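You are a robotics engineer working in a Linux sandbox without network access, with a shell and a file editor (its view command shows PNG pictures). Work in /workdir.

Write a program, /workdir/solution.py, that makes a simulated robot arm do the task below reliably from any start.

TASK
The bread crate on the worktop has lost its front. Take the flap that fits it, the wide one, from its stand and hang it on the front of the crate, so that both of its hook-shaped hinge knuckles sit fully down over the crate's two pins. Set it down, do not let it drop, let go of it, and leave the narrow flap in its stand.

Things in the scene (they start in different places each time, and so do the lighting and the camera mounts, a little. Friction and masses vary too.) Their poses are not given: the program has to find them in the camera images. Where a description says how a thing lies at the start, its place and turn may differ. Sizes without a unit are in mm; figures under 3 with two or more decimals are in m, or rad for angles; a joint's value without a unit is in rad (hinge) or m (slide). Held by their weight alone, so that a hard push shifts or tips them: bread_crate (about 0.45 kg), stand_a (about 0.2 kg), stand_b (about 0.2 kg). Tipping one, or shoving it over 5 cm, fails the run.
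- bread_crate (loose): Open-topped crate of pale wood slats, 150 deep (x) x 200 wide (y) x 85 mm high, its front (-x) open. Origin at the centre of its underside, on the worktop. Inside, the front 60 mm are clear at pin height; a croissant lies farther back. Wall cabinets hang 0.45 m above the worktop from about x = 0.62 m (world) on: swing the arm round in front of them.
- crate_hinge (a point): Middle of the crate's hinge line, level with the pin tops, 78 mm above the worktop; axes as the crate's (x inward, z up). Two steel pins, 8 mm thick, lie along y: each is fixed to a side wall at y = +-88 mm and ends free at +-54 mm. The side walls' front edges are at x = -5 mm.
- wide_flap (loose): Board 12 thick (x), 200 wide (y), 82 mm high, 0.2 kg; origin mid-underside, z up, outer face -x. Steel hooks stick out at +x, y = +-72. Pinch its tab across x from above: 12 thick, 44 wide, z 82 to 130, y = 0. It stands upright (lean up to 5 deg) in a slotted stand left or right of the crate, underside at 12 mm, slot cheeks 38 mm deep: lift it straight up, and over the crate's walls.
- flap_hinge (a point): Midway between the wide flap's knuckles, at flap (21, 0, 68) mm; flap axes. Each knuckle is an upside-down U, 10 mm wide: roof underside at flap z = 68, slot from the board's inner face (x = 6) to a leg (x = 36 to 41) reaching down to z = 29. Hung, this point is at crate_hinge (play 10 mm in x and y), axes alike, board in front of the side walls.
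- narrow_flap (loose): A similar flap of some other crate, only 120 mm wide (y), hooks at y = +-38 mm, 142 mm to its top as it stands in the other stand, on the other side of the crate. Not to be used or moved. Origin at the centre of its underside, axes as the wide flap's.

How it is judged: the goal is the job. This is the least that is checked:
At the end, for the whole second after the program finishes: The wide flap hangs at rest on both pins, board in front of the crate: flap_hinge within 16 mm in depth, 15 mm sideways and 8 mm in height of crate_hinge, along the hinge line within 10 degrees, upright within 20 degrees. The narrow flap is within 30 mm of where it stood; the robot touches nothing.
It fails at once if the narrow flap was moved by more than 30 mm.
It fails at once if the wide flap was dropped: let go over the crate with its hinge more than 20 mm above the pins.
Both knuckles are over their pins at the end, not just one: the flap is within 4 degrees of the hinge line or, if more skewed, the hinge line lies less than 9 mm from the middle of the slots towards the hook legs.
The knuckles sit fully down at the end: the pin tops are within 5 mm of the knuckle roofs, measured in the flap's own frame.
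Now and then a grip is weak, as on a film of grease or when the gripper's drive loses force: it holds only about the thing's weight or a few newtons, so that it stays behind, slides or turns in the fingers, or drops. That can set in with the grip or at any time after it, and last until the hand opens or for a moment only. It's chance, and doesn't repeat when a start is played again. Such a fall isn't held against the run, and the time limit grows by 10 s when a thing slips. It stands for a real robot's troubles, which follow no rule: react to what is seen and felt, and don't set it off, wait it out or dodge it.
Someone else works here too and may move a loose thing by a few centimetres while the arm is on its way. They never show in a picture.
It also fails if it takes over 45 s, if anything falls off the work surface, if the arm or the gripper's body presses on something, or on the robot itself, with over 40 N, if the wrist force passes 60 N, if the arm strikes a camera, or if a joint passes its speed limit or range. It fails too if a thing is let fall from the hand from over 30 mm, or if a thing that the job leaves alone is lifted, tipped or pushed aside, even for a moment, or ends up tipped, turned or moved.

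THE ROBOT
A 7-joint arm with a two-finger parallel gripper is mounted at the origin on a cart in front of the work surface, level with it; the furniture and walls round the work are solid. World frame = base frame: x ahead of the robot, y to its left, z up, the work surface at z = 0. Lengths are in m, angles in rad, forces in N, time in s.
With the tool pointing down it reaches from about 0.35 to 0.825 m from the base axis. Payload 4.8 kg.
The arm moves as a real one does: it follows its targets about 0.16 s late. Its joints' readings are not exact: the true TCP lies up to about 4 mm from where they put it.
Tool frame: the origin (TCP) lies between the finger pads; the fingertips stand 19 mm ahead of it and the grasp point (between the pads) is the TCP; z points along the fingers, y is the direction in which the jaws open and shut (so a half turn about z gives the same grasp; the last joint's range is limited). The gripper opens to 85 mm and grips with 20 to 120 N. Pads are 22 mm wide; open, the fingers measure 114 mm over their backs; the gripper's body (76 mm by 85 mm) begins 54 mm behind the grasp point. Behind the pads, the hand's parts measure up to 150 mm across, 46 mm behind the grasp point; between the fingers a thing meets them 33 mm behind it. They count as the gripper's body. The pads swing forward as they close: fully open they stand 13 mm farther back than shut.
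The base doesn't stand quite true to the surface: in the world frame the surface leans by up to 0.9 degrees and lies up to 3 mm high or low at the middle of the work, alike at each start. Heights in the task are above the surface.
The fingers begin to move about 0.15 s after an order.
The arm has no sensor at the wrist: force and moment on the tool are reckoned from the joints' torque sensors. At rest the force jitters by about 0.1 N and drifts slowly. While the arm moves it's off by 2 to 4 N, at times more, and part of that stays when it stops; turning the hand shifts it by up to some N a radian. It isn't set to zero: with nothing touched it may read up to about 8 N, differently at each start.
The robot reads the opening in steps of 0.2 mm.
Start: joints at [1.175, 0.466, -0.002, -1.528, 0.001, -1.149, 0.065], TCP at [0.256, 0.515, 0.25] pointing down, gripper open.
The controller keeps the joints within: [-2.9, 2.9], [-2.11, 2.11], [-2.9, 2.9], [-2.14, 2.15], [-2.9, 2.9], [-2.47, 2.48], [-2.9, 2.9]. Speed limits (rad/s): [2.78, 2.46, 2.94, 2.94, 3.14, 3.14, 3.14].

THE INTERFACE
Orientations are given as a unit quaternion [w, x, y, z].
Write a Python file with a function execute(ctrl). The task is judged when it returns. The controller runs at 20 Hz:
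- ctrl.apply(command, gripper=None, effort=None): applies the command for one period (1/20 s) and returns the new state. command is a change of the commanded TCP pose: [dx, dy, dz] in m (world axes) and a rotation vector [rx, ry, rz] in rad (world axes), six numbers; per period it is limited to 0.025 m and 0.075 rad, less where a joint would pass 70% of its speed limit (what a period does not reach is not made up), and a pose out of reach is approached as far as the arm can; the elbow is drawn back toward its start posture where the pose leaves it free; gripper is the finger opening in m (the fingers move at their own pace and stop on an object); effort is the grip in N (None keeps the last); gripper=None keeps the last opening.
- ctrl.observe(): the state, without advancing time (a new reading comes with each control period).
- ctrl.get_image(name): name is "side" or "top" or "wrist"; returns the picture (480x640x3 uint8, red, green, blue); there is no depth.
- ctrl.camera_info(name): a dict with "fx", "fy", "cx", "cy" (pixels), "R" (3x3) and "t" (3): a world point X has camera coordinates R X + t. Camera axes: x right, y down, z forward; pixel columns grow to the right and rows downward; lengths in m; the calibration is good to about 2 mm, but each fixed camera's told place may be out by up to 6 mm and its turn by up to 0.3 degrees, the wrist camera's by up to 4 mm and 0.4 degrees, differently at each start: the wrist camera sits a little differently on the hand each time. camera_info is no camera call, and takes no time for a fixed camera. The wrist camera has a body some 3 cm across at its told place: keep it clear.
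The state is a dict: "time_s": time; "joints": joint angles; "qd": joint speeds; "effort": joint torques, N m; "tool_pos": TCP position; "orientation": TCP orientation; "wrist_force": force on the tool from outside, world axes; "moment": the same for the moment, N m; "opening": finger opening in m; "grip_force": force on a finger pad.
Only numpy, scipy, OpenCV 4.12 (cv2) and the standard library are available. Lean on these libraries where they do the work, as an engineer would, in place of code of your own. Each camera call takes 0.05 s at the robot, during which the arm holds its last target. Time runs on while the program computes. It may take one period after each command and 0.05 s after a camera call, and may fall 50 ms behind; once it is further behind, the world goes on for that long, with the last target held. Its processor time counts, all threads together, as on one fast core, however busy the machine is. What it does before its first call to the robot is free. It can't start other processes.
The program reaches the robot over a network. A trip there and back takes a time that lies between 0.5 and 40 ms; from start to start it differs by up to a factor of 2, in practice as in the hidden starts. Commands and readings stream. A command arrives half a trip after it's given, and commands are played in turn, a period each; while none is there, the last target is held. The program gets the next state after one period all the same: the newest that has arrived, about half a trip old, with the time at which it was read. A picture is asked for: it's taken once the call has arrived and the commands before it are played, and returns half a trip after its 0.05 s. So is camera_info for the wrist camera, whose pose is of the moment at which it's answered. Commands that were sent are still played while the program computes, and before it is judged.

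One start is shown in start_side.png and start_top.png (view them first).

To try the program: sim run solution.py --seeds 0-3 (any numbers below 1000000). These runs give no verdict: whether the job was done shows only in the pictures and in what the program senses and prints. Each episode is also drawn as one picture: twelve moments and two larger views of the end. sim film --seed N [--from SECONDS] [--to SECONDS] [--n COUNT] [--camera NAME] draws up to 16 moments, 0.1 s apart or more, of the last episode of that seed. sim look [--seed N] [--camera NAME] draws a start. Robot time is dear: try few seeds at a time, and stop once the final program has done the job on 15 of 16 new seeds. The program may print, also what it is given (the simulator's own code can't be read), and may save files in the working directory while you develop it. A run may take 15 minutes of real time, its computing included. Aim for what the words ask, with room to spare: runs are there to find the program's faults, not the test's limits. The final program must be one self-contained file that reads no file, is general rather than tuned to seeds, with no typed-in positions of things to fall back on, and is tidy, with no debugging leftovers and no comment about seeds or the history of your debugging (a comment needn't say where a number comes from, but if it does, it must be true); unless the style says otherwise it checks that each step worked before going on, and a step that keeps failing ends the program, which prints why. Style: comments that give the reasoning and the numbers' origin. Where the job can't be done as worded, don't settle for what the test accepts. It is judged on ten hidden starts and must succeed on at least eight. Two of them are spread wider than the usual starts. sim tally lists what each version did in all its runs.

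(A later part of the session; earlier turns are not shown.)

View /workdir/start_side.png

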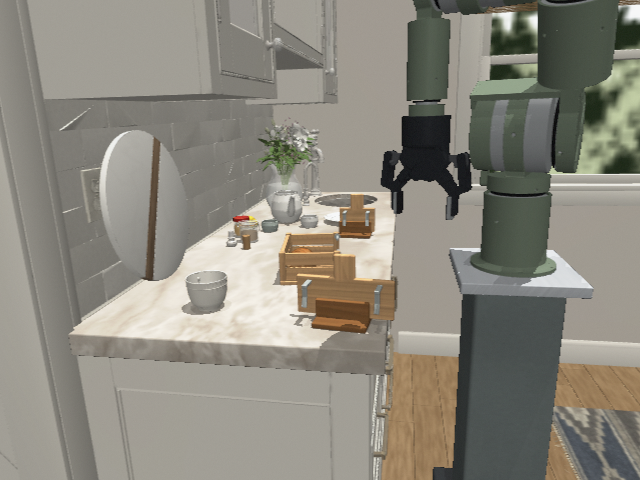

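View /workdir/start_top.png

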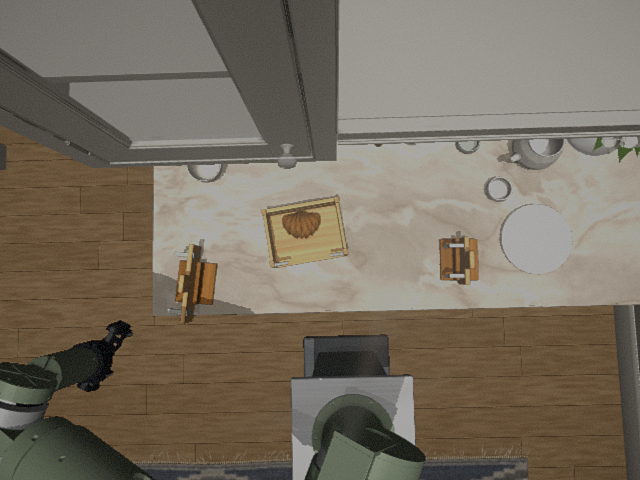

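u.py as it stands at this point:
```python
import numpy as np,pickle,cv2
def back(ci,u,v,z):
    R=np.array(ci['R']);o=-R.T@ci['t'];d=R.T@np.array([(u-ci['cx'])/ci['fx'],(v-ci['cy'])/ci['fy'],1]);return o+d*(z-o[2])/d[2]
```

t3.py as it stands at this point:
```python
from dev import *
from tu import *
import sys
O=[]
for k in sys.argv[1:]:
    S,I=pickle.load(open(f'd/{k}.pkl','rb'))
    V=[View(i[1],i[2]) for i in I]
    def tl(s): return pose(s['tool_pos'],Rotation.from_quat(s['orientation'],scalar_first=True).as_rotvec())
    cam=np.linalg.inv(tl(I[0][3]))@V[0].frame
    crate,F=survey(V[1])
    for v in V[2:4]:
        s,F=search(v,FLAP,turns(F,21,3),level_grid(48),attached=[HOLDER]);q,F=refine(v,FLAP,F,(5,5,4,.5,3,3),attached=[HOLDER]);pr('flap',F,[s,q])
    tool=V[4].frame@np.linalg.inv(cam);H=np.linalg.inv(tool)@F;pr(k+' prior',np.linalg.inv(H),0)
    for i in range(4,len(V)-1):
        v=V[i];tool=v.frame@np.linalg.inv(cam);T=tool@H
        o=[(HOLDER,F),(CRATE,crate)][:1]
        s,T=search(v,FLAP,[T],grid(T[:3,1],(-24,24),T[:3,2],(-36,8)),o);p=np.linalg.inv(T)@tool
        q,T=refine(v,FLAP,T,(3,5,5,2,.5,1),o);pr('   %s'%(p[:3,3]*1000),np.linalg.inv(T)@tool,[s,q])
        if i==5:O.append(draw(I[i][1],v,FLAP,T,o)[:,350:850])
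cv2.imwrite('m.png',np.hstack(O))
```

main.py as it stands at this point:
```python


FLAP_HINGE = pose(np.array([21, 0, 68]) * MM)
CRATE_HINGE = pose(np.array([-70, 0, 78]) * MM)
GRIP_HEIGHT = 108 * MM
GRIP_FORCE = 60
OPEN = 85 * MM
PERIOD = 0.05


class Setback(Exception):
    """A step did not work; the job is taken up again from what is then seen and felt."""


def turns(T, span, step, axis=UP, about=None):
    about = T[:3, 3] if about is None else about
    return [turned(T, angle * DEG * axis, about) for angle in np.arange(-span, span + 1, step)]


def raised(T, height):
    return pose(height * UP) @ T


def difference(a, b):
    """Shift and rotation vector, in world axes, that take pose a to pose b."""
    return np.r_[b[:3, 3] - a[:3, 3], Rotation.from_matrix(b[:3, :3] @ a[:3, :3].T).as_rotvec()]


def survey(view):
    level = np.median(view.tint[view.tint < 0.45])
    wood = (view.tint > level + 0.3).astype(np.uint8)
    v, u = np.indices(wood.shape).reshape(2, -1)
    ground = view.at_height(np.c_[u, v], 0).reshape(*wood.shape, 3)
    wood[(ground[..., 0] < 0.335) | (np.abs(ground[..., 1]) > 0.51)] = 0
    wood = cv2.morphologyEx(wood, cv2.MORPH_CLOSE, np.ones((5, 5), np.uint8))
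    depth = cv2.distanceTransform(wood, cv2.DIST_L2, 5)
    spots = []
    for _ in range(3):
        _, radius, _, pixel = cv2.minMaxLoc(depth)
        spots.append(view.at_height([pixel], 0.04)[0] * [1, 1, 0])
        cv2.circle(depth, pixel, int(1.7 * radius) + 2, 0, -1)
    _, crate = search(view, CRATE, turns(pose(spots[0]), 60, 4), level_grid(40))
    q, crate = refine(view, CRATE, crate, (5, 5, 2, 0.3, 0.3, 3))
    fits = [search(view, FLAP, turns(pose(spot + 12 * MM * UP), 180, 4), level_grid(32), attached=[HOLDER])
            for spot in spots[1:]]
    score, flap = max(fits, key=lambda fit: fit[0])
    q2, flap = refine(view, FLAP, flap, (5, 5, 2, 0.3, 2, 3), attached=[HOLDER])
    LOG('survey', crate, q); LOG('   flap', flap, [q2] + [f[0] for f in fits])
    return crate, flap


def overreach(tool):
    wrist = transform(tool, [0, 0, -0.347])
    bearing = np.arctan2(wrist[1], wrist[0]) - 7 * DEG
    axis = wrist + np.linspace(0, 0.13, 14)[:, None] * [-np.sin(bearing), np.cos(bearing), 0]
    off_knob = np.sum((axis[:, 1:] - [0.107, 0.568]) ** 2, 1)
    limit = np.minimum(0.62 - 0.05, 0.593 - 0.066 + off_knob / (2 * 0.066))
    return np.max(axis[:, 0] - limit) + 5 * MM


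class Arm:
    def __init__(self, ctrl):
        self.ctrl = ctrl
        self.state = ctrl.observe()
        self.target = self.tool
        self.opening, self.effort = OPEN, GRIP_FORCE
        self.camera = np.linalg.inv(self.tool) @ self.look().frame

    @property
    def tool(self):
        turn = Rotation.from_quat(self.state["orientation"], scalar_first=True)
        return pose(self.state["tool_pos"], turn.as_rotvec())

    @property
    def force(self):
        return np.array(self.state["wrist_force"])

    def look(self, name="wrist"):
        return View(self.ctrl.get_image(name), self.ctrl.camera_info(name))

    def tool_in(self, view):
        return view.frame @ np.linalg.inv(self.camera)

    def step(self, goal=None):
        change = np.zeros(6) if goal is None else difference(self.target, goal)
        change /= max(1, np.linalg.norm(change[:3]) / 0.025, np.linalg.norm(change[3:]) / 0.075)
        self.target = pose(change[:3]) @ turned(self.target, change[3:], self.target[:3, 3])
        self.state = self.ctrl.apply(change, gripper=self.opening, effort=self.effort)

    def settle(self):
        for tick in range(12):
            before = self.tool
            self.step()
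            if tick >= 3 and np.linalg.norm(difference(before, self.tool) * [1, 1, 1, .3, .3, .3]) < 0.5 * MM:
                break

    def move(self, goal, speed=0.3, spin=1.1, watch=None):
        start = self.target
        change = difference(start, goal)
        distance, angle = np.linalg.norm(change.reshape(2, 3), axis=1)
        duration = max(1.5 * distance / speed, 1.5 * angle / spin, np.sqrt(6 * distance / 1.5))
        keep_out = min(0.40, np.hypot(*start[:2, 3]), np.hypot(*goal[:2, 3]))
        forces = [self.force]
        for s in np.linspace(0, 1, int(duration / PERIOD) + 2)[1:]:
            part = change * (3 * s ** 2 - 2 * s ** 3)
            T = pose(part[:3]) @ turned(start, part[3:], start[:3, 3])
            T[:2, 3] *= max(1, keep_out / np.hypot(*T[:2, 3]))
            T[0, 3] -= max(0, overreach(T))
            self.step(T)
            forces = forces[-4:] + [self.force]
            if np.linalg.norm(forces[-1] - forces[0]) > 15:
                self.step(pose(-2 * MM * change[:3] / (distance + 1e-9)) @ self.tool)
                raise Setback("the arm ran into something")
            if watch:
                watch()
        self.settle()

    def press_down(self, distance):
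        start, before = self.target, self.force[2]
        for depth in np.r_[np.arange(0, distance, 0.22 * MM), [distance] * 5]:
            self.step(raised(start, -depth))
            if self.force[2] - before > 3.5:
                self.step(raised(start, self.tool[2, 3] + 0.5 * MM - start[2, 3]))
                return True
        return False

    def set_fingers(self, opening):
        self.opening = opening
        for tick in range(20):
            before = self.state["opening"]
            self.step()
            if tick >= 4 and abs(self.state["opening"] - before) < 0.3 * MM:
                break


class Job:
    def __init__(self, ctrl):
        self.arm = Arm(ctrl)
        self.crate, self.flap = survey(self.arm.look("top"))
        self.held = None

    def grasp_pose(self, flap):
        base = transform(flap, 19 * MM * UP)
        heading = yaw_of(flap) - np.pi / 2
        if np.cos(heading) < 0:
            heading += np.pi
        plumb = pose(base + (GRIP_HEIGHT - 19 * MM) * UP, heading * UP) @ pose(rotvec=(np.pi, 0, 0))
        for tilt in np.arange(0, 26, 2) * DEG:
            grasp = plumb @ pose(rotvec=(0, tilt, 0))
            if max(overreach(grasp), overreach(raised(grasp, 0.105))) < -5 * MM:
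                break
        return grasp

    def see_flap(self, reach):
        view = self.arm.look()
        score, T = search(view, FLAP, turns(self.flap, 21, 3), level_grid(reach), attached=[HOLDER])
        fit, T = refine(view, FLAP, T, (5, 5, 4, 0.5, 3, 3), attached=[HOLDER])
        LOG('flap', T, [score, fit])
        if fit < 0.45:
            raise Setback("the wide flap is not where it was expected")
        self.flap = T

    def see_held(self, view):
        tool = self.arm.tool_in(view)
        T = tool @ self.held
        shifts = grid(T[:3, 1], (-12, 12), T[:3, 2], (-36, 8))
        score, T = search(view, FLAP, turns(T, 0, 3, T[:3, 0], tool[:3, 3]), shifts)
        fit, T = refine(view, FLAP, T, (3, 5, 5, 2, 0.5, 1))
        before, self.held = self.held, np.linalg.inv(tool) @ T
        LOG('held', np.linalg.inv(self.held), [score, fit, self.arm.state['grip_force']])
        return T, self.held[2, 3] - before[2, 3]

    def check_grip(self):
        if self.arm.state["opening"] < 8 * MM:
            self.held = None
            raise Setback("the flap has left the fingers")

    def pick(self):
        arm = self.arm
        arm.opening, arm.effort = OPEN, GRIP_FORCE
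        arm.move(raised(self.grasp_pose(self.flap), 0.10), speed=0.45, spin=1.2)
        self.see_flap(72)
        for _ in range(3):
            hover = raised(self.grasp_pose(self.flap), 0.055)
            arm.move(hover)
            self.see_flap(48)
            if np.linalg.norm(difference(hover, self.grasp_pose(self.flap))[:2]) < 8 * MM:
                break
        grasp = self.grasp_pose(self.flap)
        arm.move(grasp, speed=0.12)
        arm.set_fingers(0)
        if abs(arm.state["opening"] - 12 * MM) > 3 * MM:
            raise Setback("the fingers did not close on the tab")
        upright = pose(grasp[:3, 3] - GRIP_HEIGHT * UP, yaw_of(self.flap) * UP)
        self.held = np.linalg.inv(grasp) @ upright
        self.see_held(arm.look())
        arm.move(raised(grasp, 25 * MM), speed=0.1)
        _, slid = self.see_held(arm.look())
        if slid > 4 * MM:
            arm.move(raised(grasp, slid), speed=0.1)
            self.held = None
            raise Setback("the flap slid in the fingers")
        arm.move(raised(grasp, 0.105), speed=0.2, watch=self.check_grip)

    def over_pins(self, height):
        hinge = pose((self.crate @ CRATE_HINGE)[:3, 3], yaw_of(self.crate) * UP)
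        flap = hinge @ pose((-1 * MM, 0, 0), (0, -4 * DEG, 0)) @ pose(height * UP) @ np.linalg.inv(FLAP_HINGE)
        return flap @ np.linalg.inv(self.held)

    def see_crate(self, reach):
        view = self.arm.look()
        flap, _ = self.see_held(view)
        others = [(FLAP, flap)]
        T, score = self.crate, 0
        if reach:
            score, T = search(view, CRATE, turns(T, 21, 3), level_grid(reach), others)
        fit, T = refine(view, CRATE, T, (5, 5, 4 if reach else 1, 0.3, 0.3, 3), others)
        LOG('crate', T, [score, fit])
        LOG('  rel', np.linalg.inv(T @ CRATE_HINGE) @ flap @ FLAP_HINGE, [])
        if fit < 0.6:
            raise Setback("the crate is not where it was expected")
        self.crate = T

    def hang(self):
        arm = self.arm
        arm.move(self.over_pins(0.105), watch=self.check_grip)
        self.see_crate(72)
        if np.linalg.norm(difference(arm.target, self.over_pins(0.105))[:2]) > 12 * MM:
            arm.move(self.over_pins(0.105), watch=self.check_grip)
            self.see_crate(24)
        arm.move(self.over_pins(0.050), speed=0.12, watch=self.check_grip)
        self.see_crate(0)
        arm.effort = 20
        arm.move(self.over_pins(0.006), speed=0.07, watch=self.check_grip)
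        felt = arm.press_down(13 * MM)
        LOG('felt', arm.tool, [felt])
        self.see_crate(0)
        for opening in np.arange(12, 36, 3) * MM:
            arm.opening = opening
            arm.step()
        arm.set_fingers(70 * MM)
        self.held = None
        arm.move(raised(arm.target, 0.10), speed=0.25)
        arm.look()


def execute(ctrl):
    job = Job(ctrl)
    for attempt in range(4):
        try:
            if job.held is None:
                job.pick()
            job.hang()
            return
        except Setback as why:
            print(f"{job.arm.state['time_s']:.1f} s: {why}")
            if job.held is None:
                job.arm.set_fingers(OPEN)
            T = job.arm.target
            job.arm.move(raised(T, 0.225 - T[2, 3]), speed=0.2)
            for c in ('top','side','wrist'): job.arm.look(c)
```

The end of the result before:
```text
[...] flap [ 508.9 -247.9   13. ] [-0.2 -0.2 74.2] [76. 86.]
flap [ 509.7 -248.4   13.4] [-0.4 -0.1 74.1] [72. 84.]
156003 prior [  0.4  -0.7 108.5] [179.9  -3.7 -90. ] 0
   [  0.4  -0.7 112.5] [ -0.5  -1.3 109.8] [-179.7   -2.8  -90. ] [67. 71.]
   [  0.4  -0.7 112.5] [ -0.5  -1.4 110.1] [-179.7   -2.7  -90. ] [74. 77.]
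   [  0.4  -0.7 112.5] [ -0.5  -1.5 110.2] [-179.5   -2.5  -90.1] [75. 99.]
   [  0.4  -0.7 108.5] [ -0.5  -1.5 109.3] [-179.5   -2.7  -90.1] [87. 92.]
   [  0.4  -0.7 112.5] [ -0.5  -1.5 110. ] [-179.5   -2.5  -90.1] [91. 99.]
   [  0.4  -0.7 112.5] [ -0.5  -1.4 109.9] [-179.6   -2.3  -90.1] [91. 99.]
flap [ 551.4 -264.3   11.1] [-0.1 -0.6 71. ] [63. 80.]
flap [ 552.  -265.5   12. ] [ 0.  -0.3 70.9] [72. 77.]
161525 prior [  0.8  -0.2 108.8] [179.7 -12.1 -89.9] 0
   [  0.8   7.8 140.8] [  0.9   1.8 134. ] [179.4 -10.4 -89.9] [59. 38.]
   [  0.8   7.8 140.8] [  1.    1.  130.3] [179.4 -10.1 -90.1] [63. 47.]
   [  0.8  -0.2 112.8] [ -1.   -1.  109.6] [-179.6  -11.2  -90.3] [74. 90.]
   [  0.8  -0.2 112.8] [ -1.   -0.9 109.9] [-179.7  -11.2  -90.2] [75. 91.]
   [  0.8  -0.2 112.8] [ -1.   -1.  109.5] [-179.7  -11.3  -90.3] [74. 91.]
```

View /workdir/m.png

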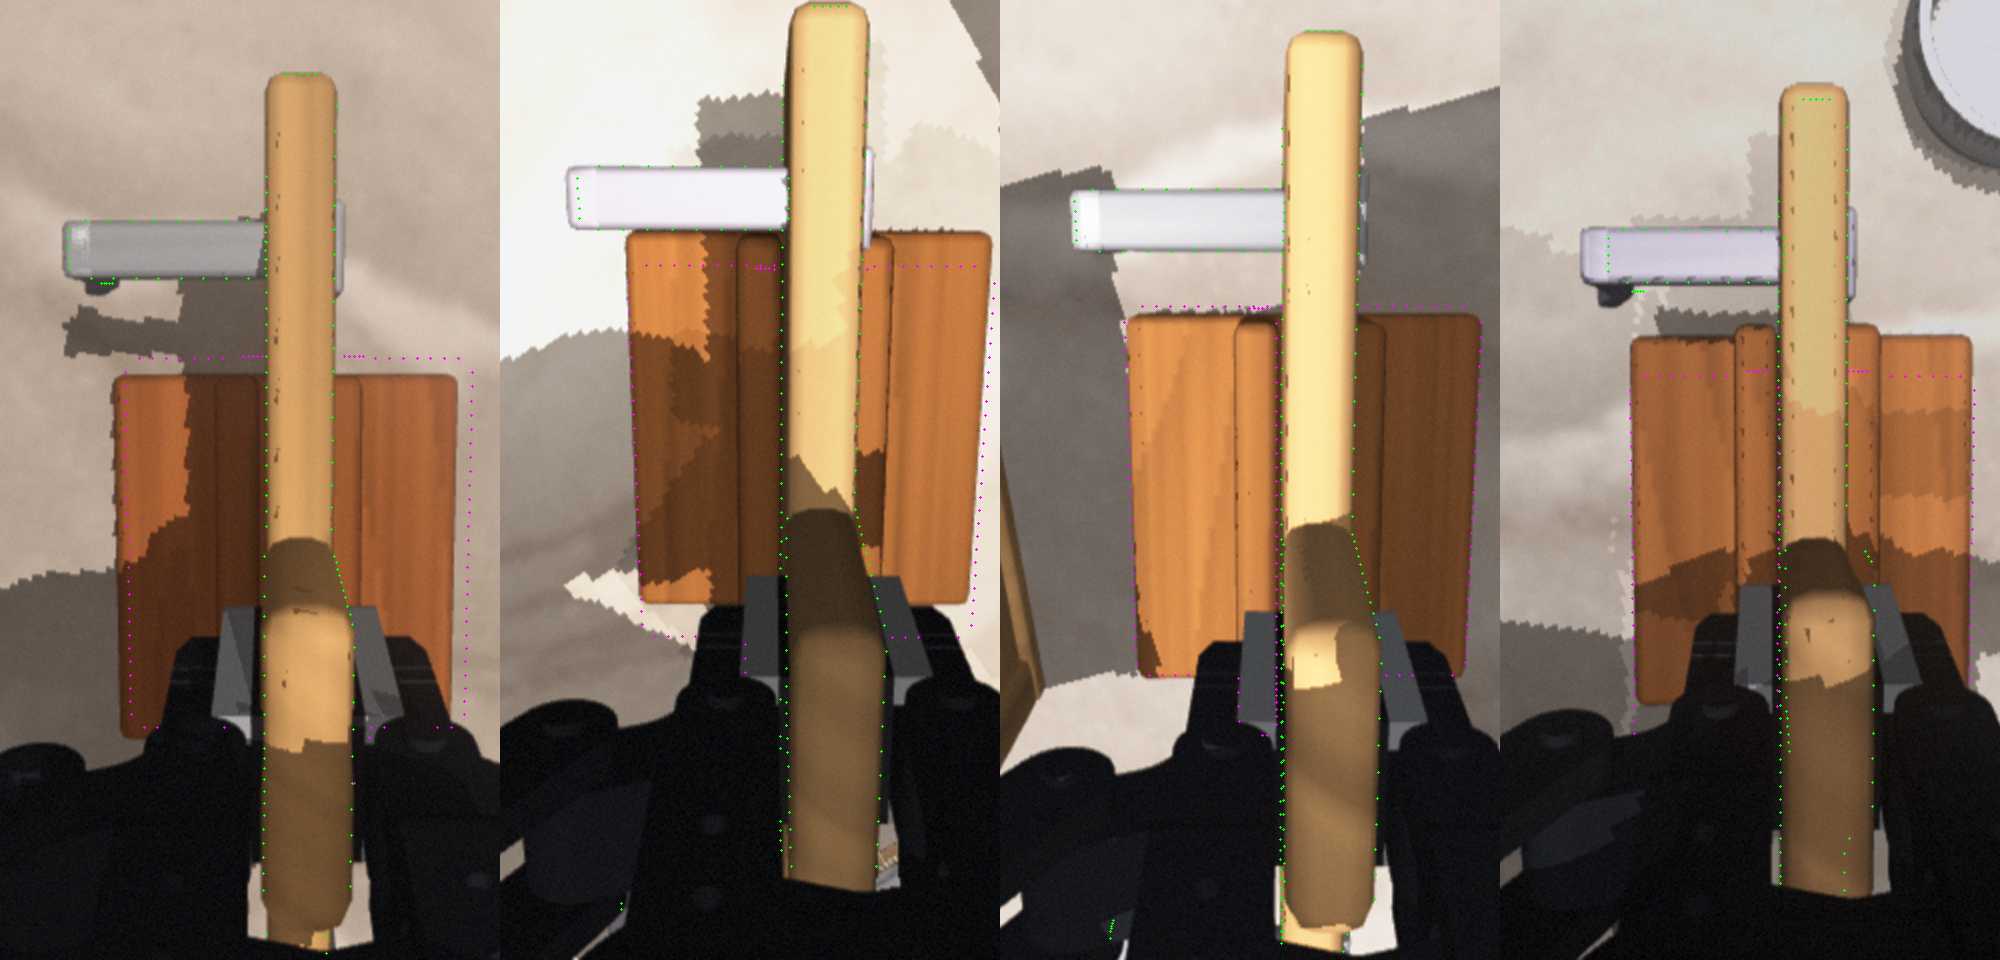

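```bash
cd /workdir; python3 - <<'E'
s=open('t3.py').read()
a=s.index("        s,T=search(v,FLAP,[T]");b=s.index("        if i==5")
s=s[:a]+'''        r=[]
        for d in ([0,0,0],[0,.003,.012],[0,-.003,.024]):
            q,T1=refine(v,FLAP,T@pose(d),(3,6,20,2,.5,1),o);X=np.linalg.inv(T1)@tool
            r.append('%s %.1f %.2f'%(X[:3,3]*1000,np.degrees(Rotation.from_matrix(X[:3,:3]).as_euler('xyz'))[1],q))
        print('    ',' | '.join(r))
'''+s[b:]
open('t3.py','w').write(s)
E
python3 t3.py 071909 088483 156003 161525 126689
```

```text
flap [ 526.2 -286.5   14.3] [ -0.1   0.2 102. ] [75. 82.]
flap [ 527.  -287.3   15.3] [ -0.2   0.  101.9] [73. 75.]
071909 prior [  0.3  -0.5 108.3] [-179.9   -9.9  -90. ] 0
     [ -3.8  -1.3 107.2] -10.0 0.68 | [ -3.8  -1.1 106.7] -10.4 0.68 | [ -3.8  -1.3 107.1] -10.0 0.69
     [ -3.9  -1.3 107. ] -10.1 0.75 | [ -3.9  -1.2 106.6] -10.3 0.75 | [ -3.9  -1.3 107. ] -10.1 0.77
     [ -4.   -1.5 106.5] -10.0 0.97 | [ -4.   -1.4 106.2] -10.2 0.97 | [ -3.9  -1.6 106.4] -9.9 0.96
     [ -3.9  -1.5 106.6] -9.9 0.94 | [ -4.   -1.4 106.2] -10.1 0.94 | [ -3.9  -1.6 106.6] -9.9 0.94
     [ -3.9  -1.4 106.7] -9.7 0.95 | [ -4.   -1.4 106.3] -10.0 0.95 | [ -3.9  -1.5 106.6] -9.7 0.95
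flap [453.6 175.5  11.7] [-0.2 -0.1 55.7] [68. 83.]
flap [454.9 175.6  12.4] [-0.3 -0.1 55.6] [74. 79.]
088483 prior [  0.6  -0.4 108.4] [179.9   0.2 -90. ] 0
     [ -0.   -0.4 110.7] 0.7 0.67 | [ -0.1   0.  109.8] 0.1 0.67 | [ -0.2  -0.1 108.5] 0.4 0.69
     [  0.   -0.4 111.3] 1.0 0.68 | [  0.2  -0.4 112.2] 0.9 0.65 | [ -0.   -0.5 110.6] 1.1 0.67
     [  0.1  -0.4 109.9] 1.6 0.74 | [ -0.1   0.1 108.4] 0.7 0.76 | [  0.   -0.2 109.4] 1.4 0.75
     [  0.2  -0.7 110.9] 2.2 0.90 | [  0.1  -0.3 110. ] 1.6 0.89 | [  0.2  -0.6 110.6] 2.0 0.92
     [  0.1  -1.  111.3] 1.2 0.85 | [ -0.   -0.6 110.1] 0.5 0.88 | [ -0.1  -0.5 109.2] 0.6 0.90
flap [ 508.9 -247.9   13. ] [-0.2 -0.2 74.2] [76. 86.]
flap [ 509.7 -248.4   13.4] [-0.4 -0.1 74.1] [72. 84.]
156003 prior [  0.4  -0.7 108.5] [179.9  -3.7 -90. ] 0
     [ -0.6  -1.2 108.8] -3.0 0.73 | [ -0.7  -1.1 107.6] -3.4 0.70 | [ -0.6  -1.3 108.6] -2.9 0.73
     [ -0.5  -1.3 109.6] -2.9 0.79 | [ -0.6  -1.2 108.4] -3.2 0.81 | [ -0.6  -1.4 109.1] -2.8 0.80
     [ -0.5  -1.5 109.9] -2.6 0.98 | [ -0.5  -1.3 109.3] -2.9 0.99 | [ -0.5  -1.5 109.5] -2.6 0.98
     [ -0.5  -1.5 109.7] -2.6 0.92 | [ -0.5  -1.3 108.9] -2.9 0.93 | [ -0.5  -1.5 109.4] -2.6 0.93
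     [ -0.5  -1.5 109.7] -2.5 0.97 | [ -0.5  -1.3 109.1] -2.9 0.96 | [ -0.5  -1.4 109.3] -2.6 0.97
     [ -0.5  -1.4 109.4] -2.4 0.97 | [ -0.6  -1.1 108.7] -2.8 0.98 | [ -0.6  -1.3 108.9] -2.5 0.98
flap [ 551.4 -264.3   11.1] [-0.1 -0.6 71. ] [63. 80.]
flap [ 552.  -265.5   12. ] [ 0.  -0.3 70.9] [72. 77.]
161525 prior [  0.8  -0.2 108.8] [179.7 -12.1 -89.9] 0
     [ -1.1  -0.3 108.5] -12.2 0.59 | [ -1.1  -0.2 107.7] -12.6 0.60 | [ -1.1  -0.4 108. ] -12.2 0.59
     [ -1.   -0.2 110. ] -11.8 0.62 | [ -1.    0.1 109.4] -12.4 0.63 | [ -1.   -0.3 109.7] -11.8 0.64
     [ -1.   -1.  108.6] -11.5 0.91 | [ -1.1  -0.9 107.9] -11.7 0.91 | [ -1.   -1.  108.3] -11.5 0.91
     [ -1.   -0.9 108.9] -11.4 0.91 | [ -1.1  -0.7 108. ] -11.9 0.91 | [ -1.   -0.9 108.4] -11.5 0.91
     [ -1.   -0.9 108.5] -11.6 0.90 | [ -1.1  -0.9 108.1] -11.8 0.93 | [ -1.   -1.  108.3] -11.6 0.92
flap [ 494.  -336.4   15.2] [-0.1 -1.  55.7] [60. 73.]
flap [ 495.4 -338.    16.2] [-0.3 -0.7 55.7] [64. 78.]
126689 prior [  1.5  -0.5 107.8] [179.3   0.2 -90. ] 0
     [ -0.8  -1.4 110.3] 1.3 0.77 | [ -0.9  -1.2 108.9] 0.8 0.73 | [ -0.8  -1.8 110.2] 1.7 0.71
     [ -0.7  -1.3 110.5] 1.2 0.78 | [ -0.8  -1.1 110.2] 0.9 0.78 | [ -0.7  -1.3 110.4] 1.2 0.79
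     [ -0.7  -1.6 110.2] 1.9 0.93 | [ -0.7  -1.3 110.1] 1.3 0.94 | [ -0.7  -1.5 109.9] 1.7 0.97
     [ -0.7  -1.5 110.3] 1.5 0.96 | [ -0.7  -1.4 110. ] 1.3 0.93 | [ -0.7  -1.6 110.2] 1.6 0.95
     [ -0.9  -1.3 109.7] 1.1 0.94 | [ -1.   -1.2 109.3] 0.8 0.96 | [ -1.   -1.3 109.4] 1.2 0.96
```

```bash
cd /workdir; python3 - <<'E'
s=open('main.py').read()
a=s.index("        shifts = grid(T[:3, 1], (-12");b=s.index("        before, self.held")
s=s[:a]+'''        fit, score = 0, 0
        for roll in (0, 7, -7, 14, -14):
            start = turned(tool @ self.held, roll * DEG * tool[:3, 1], tool[:3, 3])
            trial = refine(view, FLAP, start, (3, 6, 20, 2 if roll else 1, 0.5, 1), [(HOLDER, self.stand)])
            if trial[0] > fit + 0.08:
                fit, T = trial; score = roll
            if fit > 0.8:
                break
'''+s[b:]
s=s.replace("        self.see_held(arm.look())\n        arm.move(raised(grasp, 25","        self.stand = upright\n        arm.move(raised(grasp, 25").replace("slid > 4 * MM","slid > 6 * MM")
s=s.replace("        arm.effort = 20\n","")
open('main.py','w').write(s)
E
cat vis.py main.py wrap.py > dev.py; rm d/*.txt; sim run dev.py --seeds 6-13 | grep -v drawn; tail -n 40 $(ls -tr d/*.txt) | grep -v -e '  rel XX'
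```

```text
seed 6: ran (17.37 s, 0.79 s of it while the program computed)
  peaks (forces smoothed over 0.04 s; joint_speed as a share of its limit): {'wrist_N': 17.23, 'joint_speed': 0.2}
  printed:
    log 913715 end 16.1 min grip [58.3]
seed 7: ran (18.22 s, 0.83 s of it while the program computed)
  peaks (forces smoothed over 0.04 s; joint_speed as a share of its limit): {'wrist_N': 17.14, 'joint_speed': 0.47}
  printed:
    log 883680 end 16.9 min grip [58.1]
seed 8: ran (11.65 s, 0.9 s of it while the program computed)
  peaks (forces smoothed over 0.04 s; joint_speed as a share of its limit): {'wrist_N': 1.02, 'joint_speed': 0.37}
  printed:
    4.2 s: the wide flap is not where it was expected
    6.0 s: the wide flap is not where it was expected
    7.5 s: the wide flap is not where it was expected
    9.1 s: the wide flap is not where it was expected
    log 169577 end 10.3 min grip [99]
seed 9: ran (18.05 s, 1.1 s of it while the program computed)
  peaks (forces smoothed over 0.04 s; joint_speed as a share of its limit): {'wrist_N': 11.64, 'joint_speed': 0.18}
  printed:
    log 122003 end 16.8 min grip [58.3]
seed 10: ran (18.52 s, 0.78 s of it while the program computed)
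  peaks (forces smoothed over 0.04 s; joint_speed as a share of its limit): {'wrist_N': 5.48, 'joint_speed': 0.43}
  printed:
    log 224013 end 17.2 min grip [56.0]
seed 11: ran (18.58 s, 0.91 s of it while the program computed)
  peaks (forces smoothed over 0.04 s; joint_speed as a share of its limit): {'wrist_N': 5.55, 'joint_speed': 0.23}
  printed:
    log 080379 end 17.3 min grip [58.3]
seed 12: ran (18.37 s, 0.78 s of it while the program computed)
  peaks (forces smoothed over 0.04 s; joint_speed as a share of its limit): {'wrist_N': 13.67, 'joint_speed': 0.56}
  printed:
    log 130295 end 17.1 min grip [58.2]
seed 13: ran (18.97 s, 0.88 s of it while the program computed)
  peaks (forces smoothed over 0.04 s; joint_speed as a share of its limit): {'wrist_N': 14.34, 'joint_speed': 0.43}
  printed:
    log 138464 end 17.7 min grip [58.3]
8 run
==> d/913715.txt <==
  0.6 survey   [536.4  -8.5   0.3] [ 0.   0.1 -2.9] 0.62
  0.6    flap  [406.4 281.7  12.1] [-0.   0.  96.7] [0.52 0.41 0.27]
  2.6 flap     [405.9 289.1  16.3] [-0.2 -0.7 97.6] [0.66 0.8 ]
  3.8 flap     [406.3 288.1  16.2] [-0.5 -0.2 97.6] [0.7  0.73]
  6.3 held     [ -0.2  -0.3 107.5] [-179.8    0.3  -90. ] [ 0.    0.85 58.47]
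 10.2 held     [ -0.2   0.1 106.7] [-179.6    0.3  -90.1] [ 0.    0.95 58.42]
 10.4 crate    [536.4  -0.3   3.8] [ 0.1  0.  -2.1] [0.51 0.87]
 10.4   rel    [ -8.3  -6.6 101.8] [-0.2 -3.7 -0.7] []
 11.4 held     [ -0.1  -0.  107.1] [-179.6    0.3  -90.2] [ 0.    0.96 58.42]
 11.4 crate    [537.   -0.1   3.6] [ 0.1  0.  -2.1] [0.  0.8]
 11.4   rel    [-5.6 -0.2 48.5] [-0.3 -3.8  0.1] []
 13.9 felt     [442.    3.4 121. ] [-175.6    0.2  -92.2] [1.]
 14.0 held     [ -0.2  -0.2 107.5] [-179.7    0.4  -90.2] [ 0.    0.96 60.92]
 14.0 crate    [536.4  -0.7   3.5] [ 0.1 -0.  -2.1] [0.   0.87]
 14.0   rel    [-0.6  0.9  1.5] [-0.3 -4.1  0. ] []

==> d/883680.txt <==
  0.7 survey   [522.  -78.4   0.4] [ 0.   0.  -6.3] 0.96
  0.7    flap  [ 451.8 -358.7   11.5] [-0.   0.7 64.4] [0.85 0.32 0.63]
  4.4 flap     [ 451.6 -350.6   14.4] [-0.  -0.4 65.7] [0.66 0.81]
  5.3 flap     [ 452.9 -351.6   14.4] [-0.2 -0.4 65.7] [0.74 0.76]
  7.8 held     [ -2.3  -0.2 108. ] [-179.8    0.3  -90.1] [ 0.    0.84 58.16]
 10.9 held     [ -2.3  -0.3 107.5] [-179.7    0.5  -90.1] [ 0.    0.98 58.15]
 11.1 crate    [523.3 -73.3   1.4] [ 0.3  0.1 -5.4] [0.63 0.83]
 11.1   rel    [ -9.3  -3.9 104.5] [-0.6 -3.8 -1. ] []
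 12.1 held     [ -2.3  -0.4 107.5] [-179.6    0.6  -90.1] [ 0.    0.98 58.15]
 12.1 crate    [523.9 -73.6   1.6] [ 0.3  0.  -5.4] [0.   0.82]
 12.1   rel    [-5.6  0.5 49. ] [-0.6 -3.8 -0. ] []
 14.7 felt     [426.8 -64.9 118.6] [-175.7    0.5  -95.4] [1.]
 14.8 held     [ -2.3  -0.5 107.4] [-179.7    0.7  -90.2] [ 0.    0.96 60.7 ]
 14.8 crate    [523.3 -73.9   1.6] [ 0.3  0.  -5.3] [0.   0.88]
 14.8   rel    [-1.   0.9  1.2] [-0.5 -4.1 -0. ] []

==> d/122003.txt <==
  0.7 survey   [640.4 -92.3  -0.2] [-0.   0.   6.1] 0.97
  0.7    flap  [410.  343.3  11.9] [ 0.  -0.1 98.3] [0.79 0.57 0.32]
  2.6 flap     [401.3 343.4  13.6] [-0.1  0.1 98.9] [0.64 0.74]
  3.8 flap     [401.5 344.   14.4] [-0.4 -0.1 98.9] [0.65 0.67]
  6.3 held     [  0.4  -0.9 109.7] [-179.9    0.4  -90. ] [ 0.    0.69 58.47]
 10.3 held     [  0.4  -1.2 110.2] [-179.8    0.9  -90.1] [ 0.    0.58 58.49]
 10.5 crate    [633.8 -89.5   0.8] [-0. -0.  7.] [0.42 0.83]
 10.5   rel    [ -0.7  -1.8 105.6] [-0.5 -3.8 -0.9] []
 11.9 held     [  0.4  -1.3 110. ] [-179.7    1.1  -90. ] [ 0.    0.79 58.48]
 11.9 crate    [634.6 -89.8   1.7] [0.1 0.  7. ] [0.   0.71]
 11.9   rel    [-4.8  1.  50.3] [-0.3 -4.1  0. ] []
 14.8 felt     [ 541.1 -102.5  120.7] [-175.7    1.   -83. ] [1.]
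 14.9 held     [  0.2  -1.  108.1] [-179.7    1.3  -90.1] [ 0.    0.78 59.85]
 14.9 crate    [634.2 -89.8   1.7] [0.1 0.  7.1] [0.   0.81]
 14.9   rel    [-0.5 -0.2  2.2] [-0.4 -4.  -0.1] []

==> d/169577.txt <==
  0.7 survey   [454.8 323.6  -0.4] [  0.    0.  -28.2] 0.3
  0.7    flap  [ 450.1 -328.6   11.9] [   0.    -0.2 -126.3] [0.32 0.26 0.29]
  4.3 flap     [ 429.2 -325.4   13.1] [   0.1    1.  -101.7] [0.3  0.14]
  6.1 flap     [ 423.5 -326.2   13.7] [  0.1   0.3 -99.1] [0.29 0.23]
  7.7 flap     [ 423.1 -326.2   14.3] [  0.1   0.3 -99.2] [0.3  0.23]
  9.2 flap     [ 428.1 -326.    12.4] [   0.1    0.8 -101.6] [0.29 0.14]

==> d/224013.txt <==
  0.6 survey   [531.6 -95.1   0.4] [ 0.   0.1 -8.3] 0.98
  0.6    flap  [ 431.  -304.1   11.7] [-0.   0.2 72. ] [0.88 0.25 0.64]
  4.2 flap     [ 433.9 -297.2   12.2] [-0.3 -0.8 73. ] [0.66 0.74]
  5.3 flap     [ 434.5 -298.4   12. ] [-0.5 -0.5 73. ] [0.72 0.76]
  7.8 held     [ -3.8  -1.  107.2] [179.7   0.1 -90. ] [ 0.    0.86 59.77]
 11.1 held     [ -3.8  -0.9 108. ] [179.7   0.2 -90. ] [ 0.    0.98 56.  ]
 11.3 crate    [538.3 -91.6  -1.1] [ 0.2 -0.  -7.4] [0.66 0.83]
 11.3   rel    [-14.2  -3.1 106.2] [-0.4 -4.  -1.1] []
 12.3 held     [ -3.7  -0.9 108.8] [179.6   0.4 -90. ] [ 0.    0.98 56.  ]
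 12.3 crate    [538.4 -91.5  -1. ] [ 0.2 -0.1 -7.3] [0.   0.83]
 12.3   rel    [-4.9  0.1 48.4] [-0.6 -3.7 -0.1] []
 15.0 felt     [440.1 -79.9 116.8] [-176.4    0.3  -97.2] [1.]
 15.1 held     [ -3.7  -1.3 109.1] [179.6   0.5 -90. ] [ 0.    0.97 56.17]
 15.1 crate    [537.9 -91.7  -1.1] [ 0.2 -0.1 -7.2] [0.   0.87]
 15.1   rel    [-0.7  1.   0.6] [-0.5 -3.9 -0. ] []

==> d/080379.txt <==
  0.6 survey   [559.9 -72.2   0.6] [ -0.    0.1 -10.8] 1.0
  0.6    flap  [408.9 260.8  11.9] [ 0.  -0.5 48.9] [0.84 0.29 0.53]
  3.5 flap     [411.9 266.9  12.3] [-0.  -0.3 49.5] [0.67 0.84]
  4.7 flap     [411.8 266.3  12.4] [-0.1  0.2 49.5] [0.62 0.8 ]
  7.5 held     [ -0.1   0.4 109.9] [-179.8    0.1  -90. ] [ 0.    0.82 58.58]
 10.8 held     [ -0.2   0.3 108.9] [-179.5    0.4  -90.2] [ 0.    0.9  58.62]
 10.9 crate    [570.1 -62.7  -0.1] [  0.1   0.1 -10.1] [0.61 0.9 ]
 10.9   rel    [-13.7  -8.4 108.5] [-0.4 -4.1 -0.5] []
 11.7 held     [ -0.2   0.1 108.8] [-179.4    0.7  -90.2] [ 0.    0.87 58.61]
 11.8 crate    [569.2 -62.7  -1.8] [  0.1   0.2 -10.1] [0.67 0.87]
 11.8   rel    [ -8.5   0.3 105.3] [-0.6 -4.  -0. ] []
 12.8 held     [ -0.1   0.  108.9] [-179.4    0.8  -90.2] [ 0.    0.86 58.61]
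 12.8 crate    [569.5 -62.8  -1.5] [  0.2   0.3 -10.1] [0.  0.8]
 12.8   rel    [-6.   0.1 47.8] [-0.5 -4.   0.1] []
 15.2 felt     [476.2 -45.9 118.2] [-175.4    0.7 -100.3] [1.]
 15.2 held     [ -0.2   0.2 108.5] [-179.5    0.9  -90.2] [ 0.    0.87 59.49]
 15.2 crate    [569.3 -63.4  -1.5] [  0.2   0.4 -10. ] [0.   0.86]
 15.2   rel    [-1.2  0.9  2.2] [-0.3 -4.4 -0.1] []

==> d/130295.txt <==
  0.6 survey   [526.9 120.4  -0.1] [ 0.   0.  -7.4] 0.94
  0.6    flap  [ 494.  -207.6   11.8] [-0.   0.5 66.3] [0.78 0.36 0.53]
  3.9 flap     [ 499.1 -204.9   16.1] [-0.1 -0.4 67.2] [0.71 0.9 ]
  5.0 flap     [ 499.7 -205.5   16.4] [-0.3 -0.5 67.2] [0.77 0.84]
  7.5 held     [ -1.3  -0.4 109.7] [-179.8   -1.7  -89.9] [ 0.    0.85 58.17]
 10.7 held     [ -1.3  -0.5 109.7] [-179.6   -1.4  -90. ] [ 0.   0.9 58.2]
 10.8 crate    [527.9 120.5   2.4] [ 0.1 -0.  -6.8] [0.6  0.84]
 10.8   rel    [ -8.    1.  103.7] [-0.4 -3.8 -0.6] []
 11.9 held     [ -1.2  -0.7 109.9] [-179.6   -1.1  -90.1] [ 0.   0.9 58.2]
 11.9 crate    [527.8 120.7   2.6] [ 0.1 -0.1 -6.8] [0.   0.85]
 11.9   rel    [-4.5 -0.2 48.6] [-0.6 -3.8  0. ] []
 14.9 felt     [432.  131.6 120.2] [-175.6   -1.2  -96.9] [1.]
 14.9 held     [ -1.3  -0.7 109.9] [-179.6   -0.9  -90.1] [ 0.    0.95 60.22]
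 14.9 crate    [527.6 120.3   2.6] [ 0.1 -0.1 -6.7] [0.   0.88]
 14.9   rel    [-1.1  0.7 -0.5] [-0.4 -4.   0. ] []

==> d/138464.txt <==
  0.6 survey   [536.2 -18.    0.7] [ 0.   0.1 -5.6] 0.96
  0.6    flap  [ 463.7 -213.6   12. ] [-0.   0.  76.9] [0.77 0.5  0.31]
  4.0 flap     [ 463.4 -212.4   15.2] [-0.2  0.1 77.8] [0.62 0.59]
  5.1 flap     [ 463.5 -212.2   15.5] [-0.6 -0.1 77.7] [0.66 0.6 ]
  8.0 held     [  0.7  -1.5 108.4] [-179.7    0.5  -90.1] [ 0.    0.61 58.3 ]
 11.4 held     [  0.9  -1.6 109.9] [-179.6    0.9  -90.2] [ 0.    0.85 58.34]
 11.6 crate    [531.6 -15.8   1.6] [-0.1  0.1 -4.9] [0.46 0.85]
 11.6   rel    [ -3.7  -1.7 103.2] [-0.5 -4.  -0.7] []
 12.6 held     [  0.7  -1.7 109.1] [-179.6    1.   -90.1] [ 0.    0.87 58.33]
 12.6 crate    [531.9 -15.5   1.5] [-0.1  0.2 -4.9] [0.   0.84]
 12.6   rel    [-5.6 -0.7 49.6] [-0.2 -3.9 -0.1] []
 15.4 felt     [438.3  -8.9 120.1] [-175.6    0.9  -94.9] [1.]
 15.4 held     [  0.7  -1.6 108.9] [-179.8    1.1  -90. ] [ 0.    0.88 60.43]
 15.4 crate    [531.8 -15.6   1.5] [-0.1  0.2 -4.7] [0.   0.86]
 15.4   rel    [-0.7  0.2  0.9] [-0.1 -4.3 -0.3] []
```

```bash
cd /workdir; python3 -c "
from u import *
def F(im):
    im=im.astype('f4');return np.log((im[...,0]+8)/(im[...,2]+8))
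def V(f): return cv2.applyColorMap(np.clip((f+.3)/1.7*255,0,255).astype('u1'),cv2.COLORMAP_TURBO)
O=[]
for k,j in [('169577',2),('913715',5),('122003',5)]:
    S,I=pickle.load(open(f'd/{k}.pkl','rb'));print(len(I))
    O.append(np.hstack([I[1][1][:,:,::-1],V(F(I[1][1])),I[j][1][:,:,::-1]]))
cv2.imwrite('m.png',np.vstack(O))"
```

View /workdir/m.png

```text
18
9
9
```

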